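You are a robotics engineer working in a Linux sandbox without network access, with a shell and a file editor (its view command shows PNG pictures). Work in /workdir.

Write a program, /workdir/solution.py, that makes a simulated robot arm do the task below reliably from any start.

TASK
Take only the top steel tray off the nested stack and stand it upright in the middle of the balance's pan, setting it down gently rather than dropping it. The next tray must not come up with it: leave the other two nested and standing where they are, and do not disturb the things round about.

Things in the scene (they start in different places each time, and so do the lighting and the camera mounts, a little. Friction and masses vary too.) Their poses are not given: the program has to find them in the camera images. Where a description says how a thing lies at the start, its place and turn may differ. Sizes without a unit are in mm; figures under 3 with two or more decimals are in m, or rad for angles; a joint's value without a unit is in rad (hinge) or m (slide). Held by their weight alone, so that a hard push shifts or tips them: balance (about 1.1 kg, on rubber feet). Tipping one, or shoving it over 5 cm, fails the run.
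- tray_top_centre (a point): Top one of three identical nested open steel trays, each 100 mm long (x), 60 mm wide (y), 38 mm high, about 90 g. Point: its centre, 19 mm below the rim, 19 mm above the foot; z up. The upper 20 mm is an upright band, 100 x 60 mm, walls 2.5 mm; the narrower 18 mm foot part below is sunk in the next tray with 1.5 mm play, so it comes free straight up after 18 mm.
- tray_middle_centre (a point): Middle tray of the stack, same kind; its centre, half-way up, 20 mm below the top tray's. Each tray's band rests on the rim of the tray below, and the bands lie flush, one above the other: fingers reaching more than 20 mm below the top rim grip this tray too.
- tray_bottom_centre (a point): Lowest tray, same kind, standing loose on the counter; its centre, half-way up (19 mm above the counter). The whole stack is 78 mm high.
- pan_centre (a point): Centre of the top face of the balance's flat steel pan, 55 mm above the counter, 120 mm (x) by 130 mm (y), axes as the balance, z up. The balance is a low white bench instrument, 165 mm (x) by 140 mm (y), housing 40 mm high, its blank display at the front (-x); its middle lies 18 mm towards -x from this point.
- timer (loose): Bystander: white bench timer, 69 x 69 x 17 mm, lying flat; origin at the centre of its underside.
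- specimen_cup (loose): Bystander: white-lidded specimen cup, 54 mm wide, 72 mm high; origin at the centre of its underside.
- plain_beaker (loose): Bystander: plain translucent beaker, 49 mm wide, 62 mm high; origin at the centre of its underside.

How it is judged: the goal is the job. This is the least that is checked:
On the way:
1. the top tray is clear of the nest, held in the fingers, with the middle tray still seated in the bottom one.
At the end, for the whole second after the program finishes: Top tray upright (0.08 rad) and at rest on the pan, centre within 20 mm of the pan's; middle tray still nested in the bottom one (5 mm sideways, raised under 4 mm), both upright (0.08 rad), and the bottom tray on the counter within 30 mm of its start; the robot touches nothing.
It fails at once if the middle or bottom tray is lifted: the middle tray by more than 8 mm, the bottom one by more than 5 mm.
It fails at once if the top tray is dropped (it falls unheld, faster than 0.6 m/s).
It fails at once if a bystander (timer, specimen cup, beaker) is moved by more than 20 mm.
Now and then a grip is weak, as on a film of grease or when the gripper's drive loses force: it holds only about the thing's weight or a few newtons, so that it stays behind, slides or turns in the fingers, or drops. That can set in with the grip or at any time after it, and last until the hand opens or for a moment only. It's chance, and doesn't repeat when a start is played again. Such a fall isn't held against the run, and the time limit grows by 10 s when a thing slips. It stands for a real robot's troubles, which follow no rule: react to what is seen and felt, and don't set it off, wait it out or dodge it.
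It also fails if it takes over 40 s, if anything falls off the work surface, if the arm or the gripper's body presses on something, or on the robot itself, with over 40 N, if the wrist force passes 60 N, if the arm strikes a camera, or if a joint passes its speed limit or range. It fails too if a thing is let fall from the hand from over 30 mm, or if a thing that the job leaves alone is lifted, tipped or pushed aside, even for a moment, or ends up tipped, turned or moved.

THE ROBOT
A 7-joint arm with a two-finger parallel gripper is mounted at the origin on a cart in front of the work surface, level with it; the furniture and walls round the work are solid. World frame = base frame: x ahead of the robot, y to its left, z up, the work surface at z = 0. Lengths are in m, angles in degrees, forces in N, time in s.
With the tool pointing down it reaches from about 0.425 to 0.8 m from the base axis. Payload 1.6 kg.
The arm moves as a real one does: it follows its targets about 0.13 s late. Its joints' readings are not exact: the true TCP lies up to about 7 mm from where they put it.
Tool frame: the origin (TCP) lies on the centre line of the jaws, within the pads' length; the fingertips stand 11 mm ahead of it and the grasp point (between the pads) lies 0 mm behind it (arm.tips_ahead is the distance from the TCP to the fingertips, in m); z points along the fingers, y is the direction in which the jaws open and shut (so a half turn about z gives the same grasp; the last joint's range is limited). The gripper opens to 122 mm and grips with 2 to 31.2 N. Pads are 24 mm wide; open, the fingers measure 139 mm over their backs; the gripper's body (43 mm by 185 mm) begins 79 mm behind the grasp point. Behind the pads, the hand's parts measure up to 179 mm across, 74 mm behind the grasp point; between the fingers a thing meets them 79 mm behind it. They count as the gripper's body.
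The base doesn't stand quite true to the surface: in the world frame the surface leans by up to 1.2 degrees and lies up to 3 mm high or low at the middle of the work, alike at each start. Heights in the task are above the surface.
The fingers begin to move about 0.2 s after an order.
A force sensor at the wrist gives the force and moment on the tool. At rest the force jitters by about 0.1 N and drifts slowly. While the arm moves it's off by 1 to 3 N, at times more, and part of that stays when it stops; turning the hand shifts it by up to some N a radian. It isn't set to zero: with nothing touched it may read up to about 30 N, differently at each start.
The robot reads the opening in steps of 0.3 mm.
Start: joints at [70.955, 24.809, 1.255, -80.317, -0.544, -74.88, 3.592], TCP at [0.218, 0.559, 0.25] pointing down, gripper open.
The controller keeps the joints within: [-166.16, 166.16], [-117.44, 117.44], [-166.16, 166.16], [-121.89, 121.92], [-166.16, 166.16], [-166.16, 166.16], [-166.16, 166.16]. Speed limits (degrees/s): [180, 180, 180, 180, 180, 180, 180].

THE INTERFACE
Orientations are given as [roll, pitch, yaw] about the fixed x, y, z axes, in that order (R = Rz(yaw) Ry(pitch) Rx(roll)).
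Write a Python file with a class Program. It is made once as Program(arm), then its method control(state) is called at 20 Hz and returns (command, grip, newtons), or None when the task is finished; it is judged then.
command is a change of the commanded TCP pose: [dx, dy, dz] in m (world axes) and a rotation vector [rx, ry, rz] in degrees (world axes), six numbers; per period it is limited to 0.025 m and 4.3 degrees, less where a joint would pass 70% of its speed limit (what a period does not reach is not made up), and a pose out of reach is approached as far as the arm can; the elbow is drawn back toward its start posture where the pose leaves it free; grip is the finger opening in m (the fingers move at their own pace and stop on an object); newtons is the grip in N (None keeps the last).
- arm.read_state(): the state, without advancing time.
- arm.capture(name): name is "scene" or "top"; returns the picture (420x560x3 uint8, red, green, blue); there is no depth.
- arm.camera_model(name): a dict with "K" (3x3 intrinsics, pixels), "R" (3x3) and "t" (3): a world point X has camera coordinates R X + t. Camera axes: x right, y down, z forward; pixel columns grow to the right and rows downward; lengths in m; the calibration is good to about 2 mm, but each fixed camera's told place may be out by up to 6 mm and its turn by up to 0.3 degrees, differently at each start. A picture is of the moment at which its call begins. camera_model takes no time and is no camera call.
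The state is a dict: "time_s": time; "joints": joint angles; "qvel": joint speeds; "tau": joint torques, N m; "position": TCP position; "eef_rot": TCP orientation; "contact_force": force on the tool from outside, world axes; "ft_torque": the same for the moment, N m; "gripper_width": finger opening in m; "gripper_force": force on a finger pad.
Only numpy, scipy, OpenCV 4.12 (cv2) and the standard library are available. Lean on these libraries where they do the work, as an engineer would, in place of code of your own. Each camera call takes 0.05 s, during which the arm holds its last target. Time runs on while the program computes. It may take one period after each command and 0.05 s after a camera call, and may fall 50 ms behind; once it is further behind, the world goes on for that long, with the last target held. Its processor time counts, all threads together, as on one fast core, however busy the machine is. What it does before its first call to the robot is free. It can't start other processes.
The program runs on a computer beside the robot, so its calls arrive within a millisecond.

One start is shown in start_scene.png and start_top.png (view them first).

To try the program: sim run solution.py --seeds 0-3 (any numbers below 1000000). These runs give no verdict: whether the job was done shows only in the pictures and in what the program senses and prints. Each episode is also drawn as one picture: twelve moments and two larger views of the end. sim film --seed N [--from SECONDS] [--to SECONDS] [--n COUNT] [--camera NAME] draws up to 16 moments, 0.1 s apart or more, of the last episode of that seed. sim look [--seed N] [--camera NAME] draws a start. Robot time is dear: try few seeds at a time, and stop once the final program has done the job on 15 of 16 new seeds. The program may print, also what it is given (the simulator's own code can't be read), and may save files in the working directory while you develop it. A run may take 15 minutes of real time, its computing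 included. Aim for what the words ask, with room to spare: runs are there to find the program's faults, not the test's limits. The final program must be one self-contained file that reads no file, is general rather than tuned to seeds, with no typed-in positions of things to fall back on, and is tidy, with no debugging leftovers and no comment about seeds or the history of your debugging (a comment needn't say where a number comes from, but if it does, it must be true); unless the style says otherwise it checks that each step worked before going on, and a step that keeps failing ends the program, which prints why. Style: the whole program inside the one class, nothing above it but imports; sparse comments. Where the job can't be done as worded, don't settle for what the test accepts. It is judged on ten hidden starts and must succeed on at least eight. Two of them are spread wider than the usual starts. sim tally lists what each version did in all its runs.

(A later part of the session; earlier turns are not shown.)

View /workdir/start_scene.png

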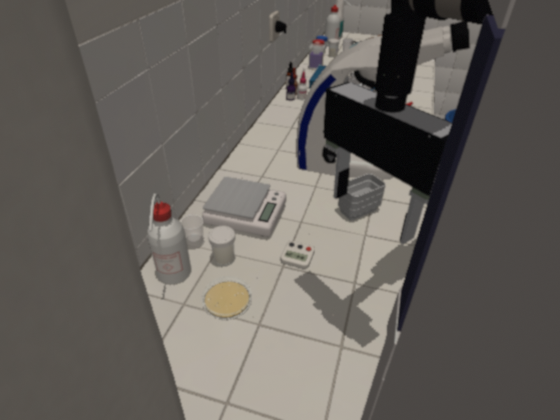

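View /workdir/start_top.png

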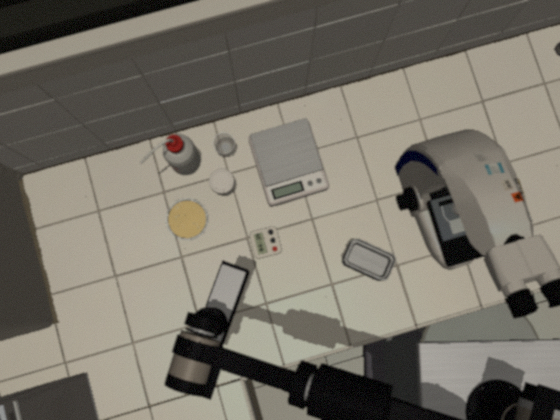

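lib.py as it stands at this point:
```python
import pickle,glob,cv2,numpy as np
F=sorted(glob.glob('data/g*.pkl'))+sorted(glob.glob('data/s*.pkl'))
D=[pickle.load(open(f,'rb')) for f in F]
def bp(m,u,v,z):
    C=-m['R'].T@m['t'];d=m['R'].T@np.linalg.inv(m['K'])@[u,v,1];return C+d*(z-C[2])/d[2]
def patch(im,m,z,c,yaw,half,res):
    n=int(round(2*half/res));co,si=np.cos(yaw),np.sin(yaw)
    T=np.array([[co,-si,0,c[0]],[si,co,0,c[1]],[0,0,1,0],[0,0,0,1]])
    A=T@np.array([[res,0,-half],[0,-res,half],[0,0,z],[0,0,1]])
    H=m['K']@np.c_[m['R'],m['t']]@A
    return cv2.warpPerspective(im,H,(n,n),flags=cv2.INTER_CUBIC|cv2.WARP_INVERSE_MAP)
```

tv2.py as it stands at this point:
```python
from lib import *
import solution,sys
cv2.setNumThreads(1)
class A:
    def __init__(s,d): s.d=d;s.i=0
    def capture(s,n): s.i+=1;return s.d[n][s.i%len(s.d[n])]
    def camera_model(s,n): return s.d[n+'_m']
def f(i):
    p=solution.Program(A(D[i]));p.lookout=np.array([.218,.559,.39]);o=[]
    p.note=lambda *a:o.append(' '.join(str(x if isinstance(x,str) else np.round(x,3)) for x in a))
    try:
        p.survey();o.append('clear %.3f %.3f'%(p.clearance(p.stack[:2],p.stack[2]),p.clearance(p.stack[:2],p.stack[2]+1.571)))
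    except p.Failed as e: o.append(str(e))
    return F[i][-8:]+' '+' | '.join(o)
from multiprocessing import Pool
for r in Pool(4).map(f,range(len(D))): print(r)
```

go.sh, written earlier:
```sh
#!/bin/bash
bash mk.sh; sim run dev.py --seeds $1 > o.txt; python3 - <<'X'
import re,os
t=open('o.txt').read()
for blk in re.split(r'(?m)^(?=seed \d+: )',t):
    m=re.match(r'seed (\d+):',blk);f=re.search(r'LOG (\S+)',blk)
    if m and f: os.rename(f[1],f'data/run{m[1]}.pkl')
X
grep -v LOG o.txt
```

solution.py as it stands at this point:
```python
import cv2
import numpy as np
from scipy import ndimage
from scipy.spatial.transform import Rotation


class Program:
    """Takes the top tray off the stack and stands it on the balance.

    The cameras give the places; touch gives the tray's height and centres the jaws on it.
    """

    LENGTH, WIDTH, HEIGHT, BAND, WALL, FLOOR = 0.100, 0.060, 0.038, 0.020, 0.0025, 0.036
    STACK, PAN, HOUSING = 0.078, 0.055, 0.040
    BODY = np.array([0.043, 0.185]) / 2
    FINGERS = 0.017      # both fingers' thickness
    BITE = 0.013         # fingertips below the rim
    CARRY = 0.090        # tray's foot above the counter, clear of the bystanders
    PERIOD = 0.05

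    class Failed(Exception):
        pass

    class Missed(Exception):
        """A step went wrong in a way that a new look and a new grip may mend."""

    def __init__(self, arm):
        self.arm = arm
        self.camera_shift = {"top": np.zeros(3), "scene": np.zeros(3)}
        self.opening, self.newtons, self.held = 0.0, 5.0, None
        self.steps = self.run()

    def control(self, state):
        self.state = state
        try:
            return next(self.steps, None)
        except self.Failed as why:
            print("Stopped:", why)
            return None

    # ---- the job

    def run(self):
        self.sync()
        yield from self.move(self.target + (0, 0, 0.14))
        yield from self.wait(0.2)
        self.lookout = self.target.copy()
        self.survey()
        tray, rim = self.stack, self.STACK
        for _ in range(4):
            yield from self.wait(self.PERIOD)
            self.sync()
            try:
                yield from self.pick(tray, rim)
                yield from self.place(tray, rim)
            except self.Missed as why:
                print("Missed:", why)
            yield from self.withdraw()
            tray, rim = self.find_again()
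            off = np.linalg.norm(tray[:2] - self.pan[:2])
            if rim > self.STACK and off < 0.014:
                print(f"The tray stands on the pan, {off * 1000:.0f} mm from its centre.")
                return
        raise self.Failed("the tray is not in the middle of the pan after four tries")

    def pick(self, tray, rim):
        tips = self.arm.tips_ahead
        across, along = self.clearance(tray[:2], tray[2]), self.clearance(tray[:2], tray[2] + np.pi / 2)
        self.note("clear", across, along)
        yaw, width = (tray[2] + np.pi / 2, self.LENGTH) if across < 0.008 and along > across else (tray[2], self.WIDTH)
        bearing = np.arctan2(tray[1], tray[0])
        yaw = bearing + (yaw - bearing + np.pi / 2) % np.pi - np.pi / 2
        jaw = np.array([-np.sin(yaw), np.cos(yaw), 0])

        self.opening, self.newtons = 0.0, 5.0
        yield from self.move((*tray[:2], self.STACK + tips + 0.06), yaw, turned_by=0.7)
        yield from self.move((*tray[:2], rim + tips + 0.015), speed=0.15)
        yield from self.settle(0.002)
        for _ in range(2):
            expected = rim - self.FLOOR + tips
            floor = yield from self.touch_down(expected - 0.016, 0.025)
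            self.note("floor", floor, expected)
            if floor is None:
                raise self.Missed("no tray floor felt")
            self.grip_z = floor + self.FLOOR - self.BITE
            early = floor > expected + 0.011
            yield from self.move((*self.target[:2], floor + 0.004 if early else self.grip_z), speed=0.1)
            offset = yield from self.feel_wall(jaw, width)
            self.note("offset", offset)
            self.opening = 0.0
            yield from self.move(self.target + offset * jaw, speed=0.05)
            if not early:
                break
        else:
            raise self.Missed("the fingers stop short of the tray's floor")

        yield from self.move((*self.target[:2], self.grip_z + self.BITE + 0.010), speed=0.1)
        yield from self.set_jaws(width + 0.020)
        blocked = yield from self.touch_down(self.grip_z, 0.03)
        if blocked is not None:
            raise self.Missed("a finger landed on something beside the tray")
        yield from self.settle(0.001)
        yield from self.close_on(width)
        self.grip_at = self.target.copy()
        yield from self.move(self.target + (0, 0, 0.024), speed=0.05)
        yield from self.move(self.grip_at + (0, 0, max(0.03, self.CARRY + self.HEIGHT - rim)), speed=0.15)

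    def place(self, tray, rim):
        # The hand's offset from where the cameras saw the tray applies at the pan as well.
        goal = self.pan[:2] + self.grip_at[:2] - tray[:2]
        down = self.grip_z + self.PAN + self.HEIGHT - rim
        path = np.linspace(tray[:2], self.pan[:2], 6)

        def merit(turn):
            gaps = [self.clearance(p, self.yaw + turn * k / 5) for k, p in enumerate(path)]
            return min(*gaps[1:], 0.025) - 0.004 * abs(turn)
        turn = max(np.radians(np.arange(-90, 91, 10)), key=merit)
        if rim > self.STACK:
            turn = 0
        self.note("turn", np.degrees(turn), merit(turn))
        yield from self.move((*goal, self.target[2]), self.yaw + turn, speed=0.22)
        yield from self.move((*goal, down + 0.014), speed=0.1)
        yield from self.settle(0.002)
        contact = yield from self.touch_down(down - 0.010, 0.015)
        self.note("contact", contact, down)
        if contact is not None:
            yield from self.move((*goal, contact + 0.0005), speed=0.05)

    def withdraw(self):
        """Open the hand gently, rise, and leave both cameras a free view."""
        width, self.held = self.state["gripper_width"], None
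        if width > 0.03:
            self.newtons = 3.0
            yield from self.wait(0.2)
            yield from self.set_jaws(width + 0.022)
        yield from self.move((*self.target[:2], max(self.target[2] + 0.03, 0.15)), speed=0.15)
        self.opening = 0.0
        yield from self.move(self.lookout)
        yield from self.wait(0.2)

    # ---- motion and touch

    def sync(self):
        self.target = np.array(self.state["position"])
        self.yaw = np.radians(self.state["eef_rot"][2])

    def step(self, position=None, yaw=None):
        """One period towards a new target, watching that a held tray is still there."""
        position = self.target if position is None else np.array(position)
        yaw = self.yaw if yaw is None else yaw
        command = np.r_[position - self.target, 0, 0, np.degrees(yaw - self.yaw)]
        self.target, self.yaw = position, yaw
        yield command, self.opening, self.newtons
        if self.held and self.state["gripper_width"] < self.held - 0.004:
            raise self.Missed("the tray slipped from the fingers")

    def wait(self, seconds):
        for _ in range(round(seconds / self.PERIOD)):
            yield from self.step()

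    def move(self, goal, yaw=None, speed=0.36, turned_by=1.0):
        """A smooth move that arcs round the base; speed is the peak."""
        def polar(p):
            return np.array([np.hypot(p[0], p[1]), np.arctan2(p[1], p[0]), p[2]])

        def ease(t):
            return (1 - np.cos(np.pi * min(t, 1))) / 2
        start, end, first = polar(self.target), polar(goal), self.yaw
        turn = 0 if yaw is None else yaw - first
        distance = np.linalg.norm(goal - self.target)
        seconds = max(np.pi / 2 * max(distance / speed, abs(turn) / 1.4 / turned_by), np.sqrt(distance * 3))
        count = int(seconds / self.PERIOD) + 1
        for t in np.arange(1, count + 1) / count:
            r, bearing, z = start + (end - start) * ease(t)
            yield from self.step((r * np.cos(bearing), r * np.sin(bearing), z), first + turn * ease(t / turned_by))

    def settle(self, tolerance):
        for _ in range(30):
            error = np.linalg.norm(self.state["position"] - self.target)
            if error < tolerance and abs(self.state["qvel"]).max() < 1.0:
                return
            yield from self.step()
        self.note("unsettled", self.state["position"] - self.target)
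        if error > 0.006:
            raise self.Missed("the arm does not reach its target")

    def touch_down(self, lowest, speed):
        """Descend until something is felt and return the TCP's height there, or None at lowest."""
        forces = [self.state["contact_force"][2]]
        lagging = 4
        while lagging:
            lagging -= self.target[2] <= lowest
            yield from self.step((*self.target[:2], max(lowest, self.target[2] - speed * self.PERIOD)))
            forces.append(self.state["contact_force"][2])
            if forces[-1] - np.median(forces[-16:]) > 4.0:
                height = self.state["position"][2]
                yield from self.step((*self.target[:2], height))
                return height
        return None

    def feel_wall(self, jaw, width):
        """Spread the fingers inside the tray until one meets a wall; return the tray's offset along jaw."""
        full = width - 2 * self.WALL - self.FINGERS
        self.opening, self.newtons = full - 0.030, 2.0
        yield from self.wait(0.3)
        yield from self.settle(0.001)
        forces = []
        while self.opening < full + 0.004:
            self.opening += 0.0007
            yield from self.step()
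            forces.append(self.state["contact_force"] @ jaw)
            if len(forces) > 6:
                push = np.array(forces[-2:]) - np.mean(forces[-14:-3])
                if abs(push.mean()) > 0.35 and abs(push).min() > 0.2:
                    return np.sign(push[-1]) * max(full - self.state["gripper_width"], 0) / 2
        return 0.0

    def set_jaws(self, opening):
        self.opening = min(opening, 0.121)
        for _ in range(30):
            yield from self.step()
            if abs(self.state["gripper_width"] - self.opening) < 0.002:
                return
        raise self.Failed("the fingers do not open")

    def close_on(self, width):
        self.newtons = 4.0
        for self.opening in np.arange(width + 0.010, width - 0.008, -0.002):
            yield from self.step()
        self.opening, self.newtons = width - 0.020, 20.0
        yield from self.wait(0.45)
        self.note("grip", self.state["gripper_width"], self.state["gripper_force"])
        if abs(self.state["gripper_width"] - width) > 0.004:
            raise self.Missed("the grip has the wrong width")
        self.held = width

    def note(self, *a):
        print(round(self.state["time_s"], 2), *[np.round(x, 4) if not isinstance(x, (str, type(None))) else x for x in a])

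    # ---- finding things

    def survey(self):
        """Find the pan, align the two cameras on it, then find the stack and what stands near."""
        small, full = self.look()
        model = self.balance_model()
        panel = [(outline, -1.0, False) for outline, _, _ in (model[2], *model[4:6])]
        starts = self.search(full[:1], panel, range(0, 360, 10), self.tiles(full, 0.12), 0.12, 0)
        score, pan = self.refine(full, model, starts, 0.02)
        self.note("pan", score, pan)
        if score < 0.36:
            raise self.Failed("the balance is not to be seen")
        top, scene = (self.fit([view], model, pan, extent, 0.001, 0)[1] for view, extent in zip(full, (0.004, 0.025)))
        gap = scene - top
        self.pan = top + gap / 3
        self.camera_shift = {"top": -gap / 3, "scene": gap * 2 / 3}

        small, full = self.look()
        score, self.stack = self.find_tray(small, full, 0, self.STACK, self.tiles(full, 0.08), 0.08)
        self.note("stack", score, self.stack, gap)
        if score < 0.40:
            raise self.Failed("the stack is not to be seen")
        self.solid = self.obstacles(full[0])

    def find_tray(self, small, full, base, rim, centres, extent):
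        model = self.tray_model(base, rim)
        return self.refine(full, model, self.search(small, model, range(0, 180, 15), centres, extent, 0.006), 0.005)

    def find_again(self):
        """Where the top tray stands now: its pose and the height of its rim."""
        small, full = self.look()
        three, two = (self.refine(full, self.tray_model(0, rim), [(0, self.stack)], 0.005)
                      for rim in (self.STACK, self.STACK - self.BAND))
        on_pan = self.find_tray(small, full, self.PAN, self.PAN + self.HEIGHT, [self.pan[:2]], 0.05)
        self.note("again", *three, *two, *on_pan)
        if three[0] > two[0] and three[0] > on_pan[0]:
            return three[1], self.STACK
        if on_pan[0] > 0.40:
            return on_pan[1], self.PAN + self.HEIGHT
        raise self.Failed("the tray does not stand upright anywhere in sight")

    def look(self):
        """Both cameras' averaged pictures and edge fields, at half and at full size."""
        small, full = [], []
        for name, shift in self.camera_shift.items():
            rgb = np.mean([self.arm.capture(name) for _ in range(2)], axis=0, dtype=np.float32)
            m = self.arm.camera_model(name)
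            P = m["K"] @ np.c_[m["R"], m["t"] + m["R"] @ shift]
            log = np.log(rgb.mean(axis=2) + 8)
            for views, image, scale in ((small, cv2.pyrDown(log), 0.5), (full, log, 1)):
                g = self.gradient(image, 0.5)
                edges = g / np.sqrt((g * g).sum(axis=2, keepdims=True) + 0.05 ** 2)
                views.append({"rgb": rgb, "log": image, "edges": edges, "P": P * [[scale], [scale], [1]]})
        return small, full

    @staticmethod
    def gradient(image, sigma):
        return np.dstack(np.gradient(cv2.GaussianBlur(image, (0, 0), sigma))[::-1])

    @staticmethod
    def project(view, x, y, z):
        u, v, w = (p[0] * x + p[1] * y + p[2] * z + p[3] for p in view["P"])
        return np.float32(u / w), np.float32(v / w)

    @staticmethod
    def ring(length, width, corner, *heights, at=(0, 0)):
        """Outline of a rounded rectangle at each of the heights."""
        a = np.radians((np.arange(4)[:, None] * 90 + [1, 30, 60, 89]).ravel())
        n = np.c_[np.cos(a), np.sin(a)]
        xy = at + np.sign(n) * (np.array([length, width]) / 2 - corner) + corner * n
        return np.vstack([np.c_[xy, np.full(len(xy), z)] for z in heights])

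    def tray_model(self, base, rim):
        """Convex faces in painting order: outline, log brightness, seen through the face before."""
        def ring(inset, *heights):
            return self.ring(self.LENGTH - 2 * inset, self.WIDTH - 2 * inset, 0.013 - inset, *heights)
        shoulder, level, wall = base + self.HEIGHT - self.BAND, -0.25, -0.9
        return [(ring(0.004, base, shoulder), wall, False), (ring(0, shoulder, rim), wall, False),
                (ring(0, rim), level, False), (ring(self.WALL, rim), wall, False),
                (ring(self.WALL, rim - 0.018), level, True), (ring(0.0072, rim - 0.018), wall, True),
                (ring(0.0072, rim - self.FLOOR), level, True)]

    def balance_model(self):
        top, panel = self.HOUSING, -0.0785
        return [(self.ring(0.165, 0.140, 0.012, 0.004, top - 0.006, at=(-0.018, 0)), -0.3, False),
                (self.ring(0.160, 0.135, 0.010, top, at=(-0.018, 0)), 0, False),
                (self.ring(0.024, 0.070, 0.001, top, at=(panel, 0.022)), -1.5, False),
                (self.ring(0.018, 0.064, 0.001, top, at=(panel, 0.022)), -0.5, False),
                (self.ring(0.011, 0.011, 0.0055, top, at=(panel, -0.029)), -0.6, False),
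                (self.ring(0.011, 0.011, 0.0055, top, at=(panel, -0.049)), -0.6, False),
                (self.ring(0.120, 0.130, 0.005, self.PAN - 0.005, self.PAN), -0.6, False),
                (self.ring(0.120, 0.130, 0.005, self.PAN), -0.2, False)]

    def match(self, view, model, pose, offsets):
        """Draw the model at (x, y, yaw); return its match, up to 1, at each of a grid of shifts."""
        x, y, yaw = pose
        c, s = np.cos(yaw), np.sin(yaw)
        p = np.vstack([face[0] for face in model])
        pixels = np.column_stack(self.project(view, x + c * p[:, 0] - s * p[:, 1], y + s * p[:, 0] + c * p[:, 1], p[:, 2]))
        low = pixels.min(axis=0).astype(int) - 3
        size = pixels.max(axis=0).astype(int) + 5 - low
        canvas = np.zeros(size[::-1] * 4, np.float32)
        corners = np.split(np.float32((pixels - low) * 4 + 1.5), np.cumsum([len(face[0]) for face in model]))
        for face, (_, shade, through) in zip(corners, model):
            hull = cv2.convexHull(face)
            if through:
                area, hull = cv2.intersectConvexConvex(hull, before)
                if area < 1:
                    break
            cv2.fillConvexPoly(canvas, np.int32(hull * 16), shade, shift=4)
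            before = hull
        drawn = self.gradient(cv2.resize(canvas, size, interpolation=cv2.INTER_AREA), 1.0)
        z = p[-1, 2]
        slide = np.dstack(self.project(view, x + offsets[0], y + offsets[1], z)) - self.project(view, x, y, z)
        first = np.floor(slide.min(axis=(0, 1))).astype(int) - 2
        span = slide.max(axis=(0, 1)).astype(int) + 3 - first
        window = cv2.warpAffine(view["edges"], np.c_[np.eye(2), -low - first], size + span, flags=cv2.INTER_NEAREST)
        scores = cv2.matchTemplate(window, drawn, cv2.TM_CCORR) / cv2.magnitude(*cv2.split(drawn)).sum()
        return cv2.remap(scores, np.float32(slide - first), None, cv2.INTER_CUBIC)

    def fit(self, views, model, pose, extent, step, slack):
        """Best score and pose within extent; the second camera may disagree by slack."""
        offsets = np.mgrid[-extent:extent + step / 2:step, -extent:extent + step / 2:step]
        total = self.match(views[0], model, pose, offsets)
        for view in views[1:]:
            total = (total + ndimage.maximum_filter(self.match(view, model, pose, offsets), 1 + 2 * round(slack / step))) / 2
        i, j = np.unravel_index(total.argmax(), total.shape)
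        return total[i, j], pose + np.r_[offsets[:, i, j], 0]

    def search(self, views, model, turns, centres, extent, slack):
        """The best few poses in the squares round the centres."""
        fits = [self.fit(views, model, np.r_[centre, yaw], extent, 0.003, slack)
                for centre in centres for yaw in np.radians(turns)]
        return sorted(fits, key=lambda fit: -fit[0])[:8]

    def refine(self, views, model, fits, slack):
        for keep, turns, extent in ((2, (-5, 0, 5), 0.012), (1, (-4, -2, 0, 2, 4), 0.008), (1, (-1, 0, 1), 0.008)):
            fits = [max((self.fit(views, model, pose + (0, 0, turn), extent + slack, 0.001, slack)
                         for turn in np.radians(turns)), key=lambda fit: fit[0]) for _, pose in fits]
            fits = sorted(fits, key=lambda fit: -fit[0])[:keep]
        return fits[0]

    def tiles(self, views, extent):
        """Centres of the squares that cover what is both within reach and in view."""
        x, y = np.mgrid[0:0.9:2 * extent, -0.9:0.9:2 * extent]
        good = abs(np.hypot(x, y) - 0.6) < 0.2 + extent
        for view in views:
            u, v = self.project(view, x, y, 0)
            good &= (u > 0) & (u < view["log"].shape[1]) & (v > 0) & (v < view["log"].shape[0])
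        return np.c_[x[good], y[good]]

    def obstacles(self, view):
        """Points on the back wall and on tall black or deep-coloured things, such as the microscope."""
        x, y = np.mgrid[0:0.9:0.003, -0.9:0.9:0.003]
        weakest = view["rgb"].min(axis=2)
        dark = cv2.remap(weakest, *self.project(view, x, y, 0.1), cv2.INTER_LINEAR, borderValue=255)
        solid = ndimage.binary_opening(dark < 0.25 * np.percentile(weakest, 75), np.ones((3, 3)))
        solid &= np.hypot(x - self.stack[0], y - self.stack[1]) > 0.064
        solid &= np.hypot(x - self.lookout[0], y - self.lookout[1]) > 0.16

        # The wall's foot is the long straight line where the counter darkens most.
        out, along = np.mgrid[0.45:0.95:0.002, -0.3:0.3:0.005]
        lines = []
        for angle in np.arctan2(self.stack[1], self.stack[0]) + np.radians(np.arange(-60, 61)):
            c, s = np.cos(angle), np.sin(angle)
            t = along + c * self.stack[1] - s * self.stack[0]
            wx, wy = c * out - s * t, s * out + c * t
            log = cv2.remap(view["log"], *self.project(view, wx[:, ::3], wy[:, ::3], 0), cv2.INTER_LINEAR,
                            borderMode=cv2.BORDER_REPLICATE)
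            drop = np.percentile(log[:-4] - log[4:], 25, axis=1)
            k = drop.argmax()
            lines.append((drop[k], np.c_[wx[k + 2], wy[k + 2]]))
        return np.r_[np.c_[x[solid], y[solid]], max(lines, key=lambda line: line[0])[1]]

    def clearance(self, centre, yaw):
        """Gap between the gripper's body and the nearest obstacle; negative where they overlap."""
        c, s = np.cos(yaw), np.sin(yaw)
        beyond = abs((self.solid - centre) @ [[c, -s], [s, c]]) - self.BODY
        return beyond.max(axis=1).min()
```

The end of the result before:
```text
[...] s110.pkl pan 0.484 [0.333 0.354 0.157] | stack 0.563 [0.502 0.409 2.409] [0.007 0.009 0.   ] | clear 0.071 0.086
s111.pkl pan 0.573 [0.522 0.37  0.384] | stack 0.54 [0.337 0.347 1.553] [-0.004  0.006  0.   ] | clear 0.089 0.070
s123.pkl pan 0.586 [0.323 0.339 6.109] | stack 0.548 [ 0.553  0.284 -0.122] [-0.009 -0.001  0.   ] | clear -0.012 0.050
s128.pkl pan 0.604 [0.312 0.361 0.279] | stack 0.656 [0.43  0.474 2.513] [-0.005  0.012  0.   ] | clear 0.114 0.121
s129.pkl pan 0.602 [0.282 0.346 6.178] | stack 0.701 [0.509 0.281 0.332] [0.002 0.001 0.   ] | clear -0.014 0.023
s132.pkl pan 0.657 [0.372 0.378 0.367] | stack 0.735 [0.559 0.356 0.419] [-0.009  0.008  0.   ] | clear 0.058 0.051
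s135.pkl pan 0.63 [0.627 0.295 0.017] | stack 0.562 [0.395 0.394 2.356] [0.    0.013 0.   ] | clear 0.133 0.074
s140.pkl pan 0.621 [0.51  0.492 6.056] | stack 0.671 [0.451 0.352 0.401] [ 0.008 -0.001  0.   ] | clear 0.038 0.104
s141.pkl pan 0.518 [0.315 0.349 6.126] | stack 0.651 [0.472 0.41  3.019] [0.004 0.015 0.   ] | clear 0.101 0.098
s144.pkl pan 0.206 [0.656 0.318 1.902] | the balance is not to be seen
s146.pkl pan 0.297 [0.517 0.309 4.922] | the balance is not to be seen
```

```bash
cd /workdir; cat > tv3.py <<'E'
from lib import *
import solution,sys,time
cv2.setNumThreads(1)
class A:
    def __init__(s,d): s.d=d;s.i=0
    def capture(s,n): s.i+=1;return s.d[n][s.i%len(s.d[n])]
    def camera_model(s,n): return s.d[n+'_m']
L=[{'top':[cv2.imread(f)[:,:,::-1]],'top_m':D[2]['top_m']} for f in sorted(glob.glob('looks/t*.png'))]
def f(d):
    p=solution.Program(A(d));p.camera_shift={'top':np.zeros(3)}
    small,full=p.look();m=p.balance_model();T=p.tiles(full,.12)
    sc,true=p.refine(full,m,p.search(full,m[2:6],range(-30,31,3),T,.12,0),0)
    o=[sc]
    for inner,btn,step in ((-.5,-.6,6),(-.9,-.8,6),(-.7,-1.2,8),(-.5,-.6,8)):
        mm=[m[2],(m[3][0],inner,False),(m[4][0],btn,False),(m[5][0],btn,False)]
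        fits=[p.fit(full,mm,np.r_[c,np.radians(y)],.12,.003,0) for c in T for y in range(0,360,step)]
        ok=lambda q:np.hypot(*(q-true)[:2])<.015 and abs((q[2]-true[2]+np.pi)%(2*np.pi)-np.pi)<.15
        t=max([s for s,q in fits if ok(q)]+[0]);bad=sorted([s for s,q in fits if not ok(q)])
        o.append(t-bad[-8])
    return o
from multiprocessing import Pool
R=np.array(Pool(4).map(f,D+L));print(np.sort(R,0)[:8].round(2),R.mean(0))
E
OMP_NUM_THREADS=1 python3 tv3.py
```

```text
[[ 0.32  0.04 -0.07 -0.41 -0.41]
 [ 0.34  0.05  0.05 -0.01  0.02]
 [ 0.47  0.05  0.08  0.08  0.03]
 [ 0.47  0.07  0.08  0.09  0.04]
 [ 0.53  0.07  0.09  0.1   0.05]
 [ 0.53  0.08  0.1   0.1   0.06]
 [ 0.54  0.09  0.11  0.11  0.06]
 [ 0.54  0.09  0.11  0.12  0.08]] [0.63502306 0.18682827 0.18298137 0.2077065  0.1742498 ]
```

```bash
cd /workdir; cat > tv4.py <<'E'
exec(open('tv3.py').read().split('def f(d)')[0])
for d in (D[-1],L[46],L[21]):
    p=solution.Program(A(d));p.camera_shift={'top':np.zeros(3)}
    small,full=p.look();m=p.balance_model();T=p.tiles(full,.12)
    S=p.search(full,m[2:6],range(-30,31,3),T,.12,0);print(np.array([np.r_[s,q] for s,q in S]).round(3),p.refine(full,m,S,0))
print(T)
E
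python3 tv4.py
```

```text
[[ 0.486  0.375  0.516 -0.419]
 [ 0.468  0.378  0.522 -0.367]
 [ 0.466  0.381  0.525 -0.314]
 [ 0.46   0.213  0.339  0.262]
 [ 0.43   0.213  0.342  0.314]
 [ 0.427  0.372  0.513 -0.471]
 [ 0.426  0.438  0.243 -0.262]
 [ 0.423  0.438  0.24  -0.314]] (np.float32(0.32164824), array([ 0.378     ,  0.52      , -0.36651914]))
[[ 0.497  0.153  0.612 -0.314]
 [ 0.479  0.156  0.615 -0.262]
 [ 0.456  0.15   0.609 -0.367]
 [ 0.443  0.156  0.618 -0.209]
 [ 0.418  0.237  0.345  0.262]
 [ 0.411  0.153  0.603 -0.157]
 [ 0.401  0.237  0.351  0.314]
 [ 0.401  0.438  0.09   0.262]] (np.float32(0.34356797), array([ 0.154     ,  0.611     , -0.31415927]))
[[ 0.515  0.576  0.327 -0.105]
 [ 0.487  0.576  0.333 -0.052]
 [ 0.475  0.168  0.639 -0.314]
 [ 0.469  0.165  0.636 -0.367]
 [ 0.468  0.171  0.642 -0.262]
 [ 0.459  0.162  0.63  -0.419]
 [ 0.455  0.174  0.645 -0.209]
 [ 0.444  0.174  0.648 -0.157]] (np.float32(0.61672825), array([ 0.575     ,  0.33      , -0.08726646]))
[[0.24 0.3 ]
 [0.24 0.54]
 [0.24 0.78]
 [0.48 0.06]
 [0.48 0.3 ]
 [0.48 0.54]
 [0.48 0.78]
 [0.72 0.06]
 [0.72 0.3 ]
 [0.72 0.54]]
```

```bash
cd /workdir; cat > tv4.py <<'E'
exec(open('tv3.py').read().split('def f(d)')[0])
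d=D[-1]
p=solution.Program(A(d));p.camera_shift={'top':np.zeros(3)}
small,full=p.look();m=p.balance_model()
for y in (.1,.15,.175,.2,.25): print(p.fit(full,m[2:6],np.array([.558,.32,y]),.01,.001,0),p.fit(full,m[2:6],np.array([.48,.3,y]),.12,.003,0))
print(p.tiles(full,.12))
cv2.imwrite('m0.png',np.hstack([patch(full[0]['rgb'],d['top_m'],.04,(.558,.32),.175,.13,.0005)[:,:,::-1]*1.3,patch(np.dstack([full[0]['edges']*100+128,full[0]['log']*0+128]),d['top_m'],.04,(.558,.32),.175,.13,.0005)]).clip(0,255).astype('u1'))
E
python3 tv4.py
```

View /workdir/m0.png

```text
(np.float32(0.3764134), array([0.559, 0.311, 0.1  ])) (np.float32(0.37909532), array([0.522, 0.333, 0.1  ]))
(np.float32(0.45825225), array([0.559, 0.315, 0.15 ])) (np.float32(0.40805757), array([0.561, 0.315, 0.15 ]))
(np.float32(0.47686884), array([0.559, 0.317, 0.175])) (np.float32(0.386275), array([0.561, 0.318, 0.175]))
(np.float32(0.46757713), array([0.558, 0.319, 0.2  ])) (np.float32(0.40133303), array([0.561, 0.318, 0.2  ]))
(np.float32(0.37950876), array([0.558, 0.323, 0.25 ])) (np.float32(0.35644704), array([0.579, 0.267, 0.25 ]))
[[ 0.    0.3 ]
 [ 0.    0.54]
 [ 0.24  0.3 ]
 [ 0.24  0.54]
 [ 0.24  0.78]
 [ 0.48 -0.18]
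 [ 0.48  0.06]
 [ 0.48  0.3 ]
 [ 0.48  0.54]
 [ 0.48  0.78]
 [ 0.72 -0.18]
 [ 0.72  0.06]
 [ 0.72  0.3 ]
 [ 0.72  0.54]]
```

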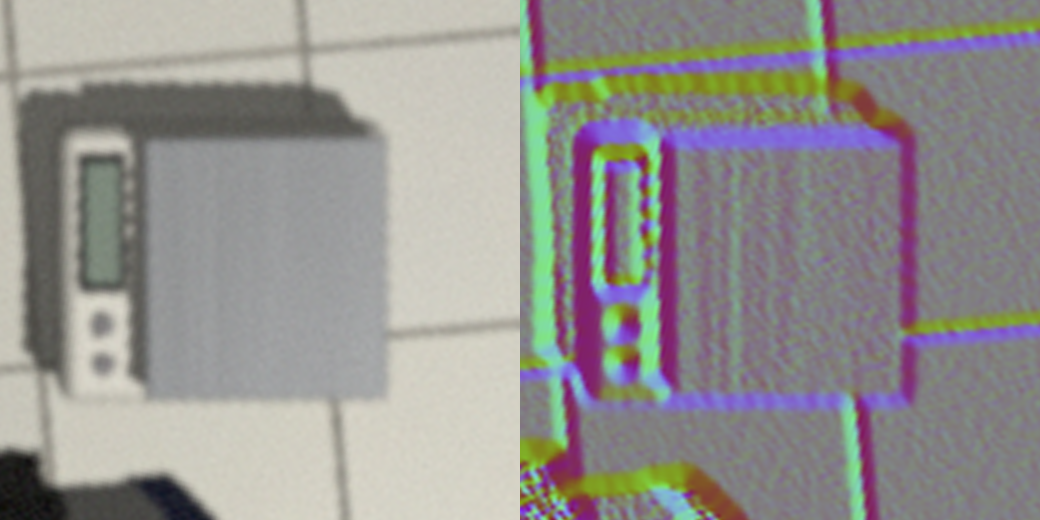

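```bash
cd /workdir; python3 - <<'E'
s=open('solution.py').read()
s=s.replace('''        panel = [(outline, -1.0, False) for outline, _, _ in (model[2], *model[4:6])]
        starts = self.search(full[:1], panel, range(0, 360, 10), self.tiles(full, 0.12), 0.12, 0)
        score, pan = self.refine(full, model, starts, 0.02)
''','''        starts = [self.fit(full[:1], model, np.r_[spot - Rotation.from_euler("z", yaw).apply((*self.DISPLAY, 0))[:2], yaw],
                           0.010, 0.001, 0)
                  for spot in self.green_spots(full[0]) for yaw in np.radians(np.arange(0, 360, 6))]
        score, pan = self.refine(full, model, sorted(starts, key=lambda fit: -fit[0])[:8], 0.02)
''')
s=s.replace('''    def find_tray(''','''    def green_spots(self, view):
        """Places within reach that are greener than their surroundings, as the display is."""
        log = np.log(view["rgb"] + 30)
        red, green, blue = cv2.split(cv2.GaussianBlur(log, (0, 0), 2) - cv2.GaussianBlur(log, (0, 0), 12))
        greenness = cv2.GaussianBlur(np.minimum(green - red, green - blue), (0, 0), 6)
        v, u = np.nonzero(greenness == ndimage.maximum_filter(greenness, 25))
        spots = [self.back_project(view, (u[k], v[k]), self.HOUSING) for k in np.argsort(-greenness[v, u])]
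        return [p for p in spots if 0.3 < np.hypot(*p) < 0.85][:4]

    def find_tray(''')
s=s.replace("    BODY = ","    DISPLAY = (-0.0785, 0.022)      # from the pan's centre\n    BODY = ")
s=s.replace("top, panel = self.HOUSING, -0.0785","top, panel = self.HOUSING, self.DISPLAY[0]").replace("at=(panel, 0.022)","at=self.DISPLAY")
open('solution.py','w').write(s)
E
cat > tv4.py <<'E'
exec(open('tv3.py').read().split('def f(d)')[0])
from scipy.spatial.transform import Rotation
def f(d):
    p=solution.Program(A(d));p.camera_shift={'top':np.zeros(3)};self=p
    small,full=p.look();model=p.balance_model();G=np.array(p.green_spots(full[0]))
    starts = [self.fit(full[:1], model, np.r_[spot - Rotation.from_euler("z", yaw).apply((*self.DISPLAY, 0))[:2], yaw],0.010, 0.001, 0)
                  for spot in G for yaw in np.radians(np.arange(0, 360, 6))]
    score, pan = self.refine(full, model, sorted(starts, key=lambda fit: -fit[0])[:8], 0.0)
    e=np.hypot(*(G-pan[:2]-Rotation.from_euler("z", pan[2]).apply((*self.DISPLAY, 0))[:2]).T)
    return '%.2f %d %.0f %.0f'%(score,e.argmin(),e.min()*1e3,(np.degrees(pan[2])+180)%360-180)
from multiprocessing import Pool
print(' | '.join(Pool(4).map(f,D+L)))
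E
export OMP_NUM_THREADS=1; python3 tv4.py; python3 tv2.py
```

```text
multiprocessing.pool.RemoteTraceback: 
"""
Traceback (most recent call last):
  File "/workdir/tv4.py", line 5, in f
    small,full=p.look();model=p.balance_model();G=np.array(p.green_spots(full[0]))
                                                           ~~~~~~~~~~~~~^^^^^^^^^
  File "/workdir/solution.py", line 272, in green_spots
    spots = [self.back_project(view, (u[k], v[k]), self.HOUSING) for k in np.argsort(-greenness[v, u])]
             ^^^^^^^^^^^^^^^^^
AttributeError: 'Program' object has no attribute 'back_project'
"""

The above exception was the direct cause of the following exception:

Traceback (most recent call last):
  File "/workdir/tv4.py", line 12, in <module>
    print(' | '.join(Pool(4).map(f,D+L)))
                     ~~~~~~~~~~~^^^^^^^
AttributeError: 'Program' object has no attribute 'back_project'
multiprocessing.pool.RemoteTraceback: 
"""
Traceback (most recent call last):
  File "/workdir/tv2.py", line 12, in f
    p.survey();o.append('clear %.3f %.3f'%(p.clearance(p.stack[:2],p.stack[2]),p.clearance(p.stack[:2],p.stack[2]+1.571)))
    ~~~~~~~~^^
  File "/workdir/solution.py", line 249, in survey
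    for spot in self.green_spots(full[0]) for yaw in np.radians(np.arange(0, 360, 6))]
                ~~~~~~~~~~~~~~~~^^^^^^^^^
  File "/workdir/solution.py", line 272, in green_spots
    spots = [self.back_project(view, (u[k], v[k]), self.HOUSING) for k in np.argsort(-greenness[v, u])]
             ^^^^^^^^^^^^^^^^^
AttributeError: 'Program' object has no attribute 'back_project'
"""

The above exception was the direct cause of the following exception:

Traceback (most recent call last):
  File "/workdir/tv2.py", line 16, in <module>
    for r in Pool(4).map(f,range(len(D))): print(r)
             ~~~~~~~~~~~^^^^^^^^^^^^^^^^^
AttributeError: 'Program' object has no attribute 'back_project'
```

```bash
cd /workdir; python3 - <<'E'
s=open('solution.py').read()
s=s.replace('''    @staticmethod
    def ring(''','''    @staticmethod
    def back_project(view, pixel, z):
        P = view["P"]
        point = np.linalg.solve(np.c_[P[:, :2], P[:, 2] * z + P[:, 3]], np.r_[pixel, 1])
        return point[:2] / point[2]

    @staticmethod
    def ring(''')
open('solution.py','w').write(s)
E
export OMP_NUM_THREADS=1; python3 tv4.py; python3 tv2.py
```

```text
0.69 1 5 -4 | 0.71 1 7 -15 | 0.72 1 3 10 | 0.70 0 3 -20 | 0.66 0 2 -21 | 0.71 0 1 -15 | 0.65 1 1 -7 | 0.68 1 3 15 | 0.66 1 0 -15 | 0.55 1 4 9 | 0.55 1 1 21 | 0.56 1 3 -11 | 0.64 0 3 17 | 0.60 1 0 -6 | 0.65 0 5 21 | 0.65 1 2 1 | 0.66 0 2 -13 | 0.46 1 3 -10 | 0.68 0 4 15 | 0.46 1 4 11 | 0.61 0 1 18 | 0.57 1 4 -7 | 0.59 1 6 5 | 0.67 1 2 8 | 0.73 1 4 -3 | 0.73 1 4 4 | 0.66 1 1 -14 | 0.64 0 1 23 | 0.72 1 5 16 | 0.60 1 3 0 | 0.53 1 4 8 | 0.54 1 1 23 | 0.71 1 7 -11 | 0.67 1 2 -17 | 0.68 0 2 0 | 0.72 0 4 -4 | 0.69 0 1 1 | 0.57 1 3 -5 | 0.64 0 6 19 | 0.71 1 5 -20 | 0.67 1 3 -5 | 0.62 0 2 -4 | 0.73 1 4 -18 | 0.56 1 7 -12 | 0.65 1 4 5 | 0.68 0 1 16 | 0.68 0 3 21 | 0.72 1 5 15 | 0.61 0 3 18 | 0.59 1 1 -7 | 0.63 1 7 1 | 0.53 0 2 2 | 0.62 0 4 19 | 0.62 0 4 18 | 0.65 1 5 8 | 0.63 1 4 -1 | 0.63 1 0 -14 | 0.70 0 2 -6 | 0.69 0 3 -15 | 0.72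 0 5 -13 | 0.65 0 5 -14 | 0.46 1 1 -9 | 0.68 0 1 -11 | 0.64 0 1 -17 | 0.66 0 5 16 | 0.70 0 1 11 | 0.38 1 6 11 | 0.66 1 0 11
_936.pkl pan 0.656 [0.453 0.357 6.231] | stack 0.76 [0.648 0.27  0.681] [0.004 0.003 0.   ] | clear 0.023 -0.004
_937.pkl pan 0.718 [0.389 0.318 6.021] | stack 0.896 [0.575 0.322 1.571] [0.    0.012 0.   ] | clear 0.042 0.026
_933.pkl pan 0.695 [0.615 0.36  0.192] | stack 0.709 [0.412 0.292 1.1  ] [-0.013  0.003  0.   ] | clear 0.033 0.032
_938.pkl pan 0.694 [0.611 0.288 5.934] | stack 0.544 [0.387 0.369 0.332] [-0.015  0.016  0.   ] | clear 0.070 0.138
_969.pkl pan 0.689 [0.343 0.385 5.917] | stack 0.879 [0.541 0.354 0.925] [0.005 0.001 0.   ] | clear 0.071 0.041
_966.pkl pan 0.72 [0.461 0.484 6.021] | stack 0.727 [0.355 0.305 2.601] [0.004 0.    0.   ] | clear 0.061 0.022
_972.pkl pan 0.676 [0.537 0.459 6.161] | stack 0.714 [0.347 0.299 2.793] [0.004 0.003 0.   ] | clear 0.068 0.048
_975.pkl pan 0.585 [0.283 0.339 0.279] | stack 0.894 [0.596 0.327 1.763] [-0.011  0.014  0.   ] | clear 0.031 0.050
s106.pkl pan 0.66 [0.34  0.286 6.039] | stack 0.558 [ 0.502  0.312 -0.122] [0.005 0.004 0.   ] | clear 0.010 0.081
s110.pkl pan 0.491 [0.332 0.355 0.157] | stack 0.562 [0.502 0.409 2.391] [0.006 0.01  0.   ] | clear 0.071 0.087
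s111.pkl pan 0.574 [0.522 0.368 0.367] | stack 0.54 [0.337 0.347 1.553] [-0.004  0.006  0.   ] | clear 0.089 0.070
s123.pkl pan 0.59 [0.322 0.338 6.091] | stack 0.548 [ 0.553  0.284 -0.122] [-0.009 -0.001  0.   ] | clear -0.012 0.050
s128.pkl pan 0.599 [0.312 0.36  0.279] | stack 0.658 [0.43  0.475 2.531] [-0.005  0.011  0.   ] | clear 0.114 0.120
s129.pkl pan 0.593 [0.283 0.346 6.178] | stack 0.703 [0.509 0.281 0.332] [0.002 0.    0.   ] | clear -0.014 0.024
s132.pkl pan 0.657 [0.372 0.378 0.367] | stack 0.733 [0.559 0.356 0.419] [-0.01   0.008  0.   ] | clear 0.058 0.051
s135.pkl pan 0.631 [0.628 0.295 0.017] | stack 0.561 [0.396 0.394 2.356] [0.001 0.013 0.   ] | clear 0.133 0.074
s140.pkl pan 0.625 [0.511 0.493 6.056] | stack 0.672 [0.451 0.353 0.401] [0.008 0.    0.   ] | clear 0.038 0.105
s141.pkl pan 0.519 [0.315 0.349 6.126] | stack 0.651 [0.472 0.41  3.019] [0.004 0.015 0.   ] | clear 0.101 0.098
s144.pkl pan 0.69 [0.329 0.346 0.262] | stack 0.785 [0.65  0.274 0.332] [0.009 0.017 0.   ] | clear 0.050 -0.011
s146.pkl pan 0.432 [0.558 0.318 0.192] | stack 0.64 [0.348 0.289 1.309] [0.001 0.007 0.   ] | clear 0.023 0.057
```

```bash
cd /workdir; sed -i 's/if score < 0.36:/if score < 0.33:/' solution.py; bash go.sh 0,129
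```

```text
seed 0: ran (23.79 s, 1.14 s of it while the program computed)
  peaks (forces smoothed over 0.04 s; joint_speed as a share of its limit): {'wrist_N': 12.21, 'joint_speed': 0.24}
  printed:
    0.85 pan 0.6932 [0.615  0.3592 0.192 ]
    0.85 stack 0.7597 [0.412  0.292  1.0996] [-0.012  0.003  0.   ]
    2.33 clear 0.0303 0.0322
    7.08 floor 0.0548 0.053
    9.68 offset -0.0036
    12.82 grip 0.0599 19.9402
    13.93 turn -20.0 0.0229
    17.32 unsettled [-0.0001 -0.0001 -0.0013]
    18.52 contact 0.0949 0.0928
    22.18 again 0.4752 [0.407 0.292 1.117] 0.7578 [0.408  0.289  1.0996] 0.7405 [0.608  0.3602 0.7505]
    The tray stands on the pan, 3 mm from its centre.
seed 129: ran (23.53 s, 1.08 s of it while the program computed)
  peaks (forces smoothed over 0.04 s; joint_speed as a share of its limit): {'wrist_N': 10.13, 'joint_speed': 0.4}
  printed:
    0.85 pan 0.5933 [0.2826 0.3462 6.1785]
    0.85 stack 0.7045 [0.509  0.281  0.3316] [0.002 0.    0.   ]
    2.25 clear -0.0135 0.0244
    7.15 floor 0.0563 0.053
    10.4 offset 0.0
    13.65 grip 0.0998 19.9533
    14.75 turn 0.0 0.025
    19.0 contact 0.0916 0.0943
    21.9 again 0.5233 [0.5    0.28   0.3491] 0.6862 [0.503  0.278  0.3491] 0.6472 [0.2752 0.3462 0.3491]
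    The tray stands on the pan, 8 mm from its centre.
seed 0 drawn, picture: /workdir/pics/film_23_0.png
seed 129 drawn, picture: /workdir/pics/film_23_129.png
2 run
```

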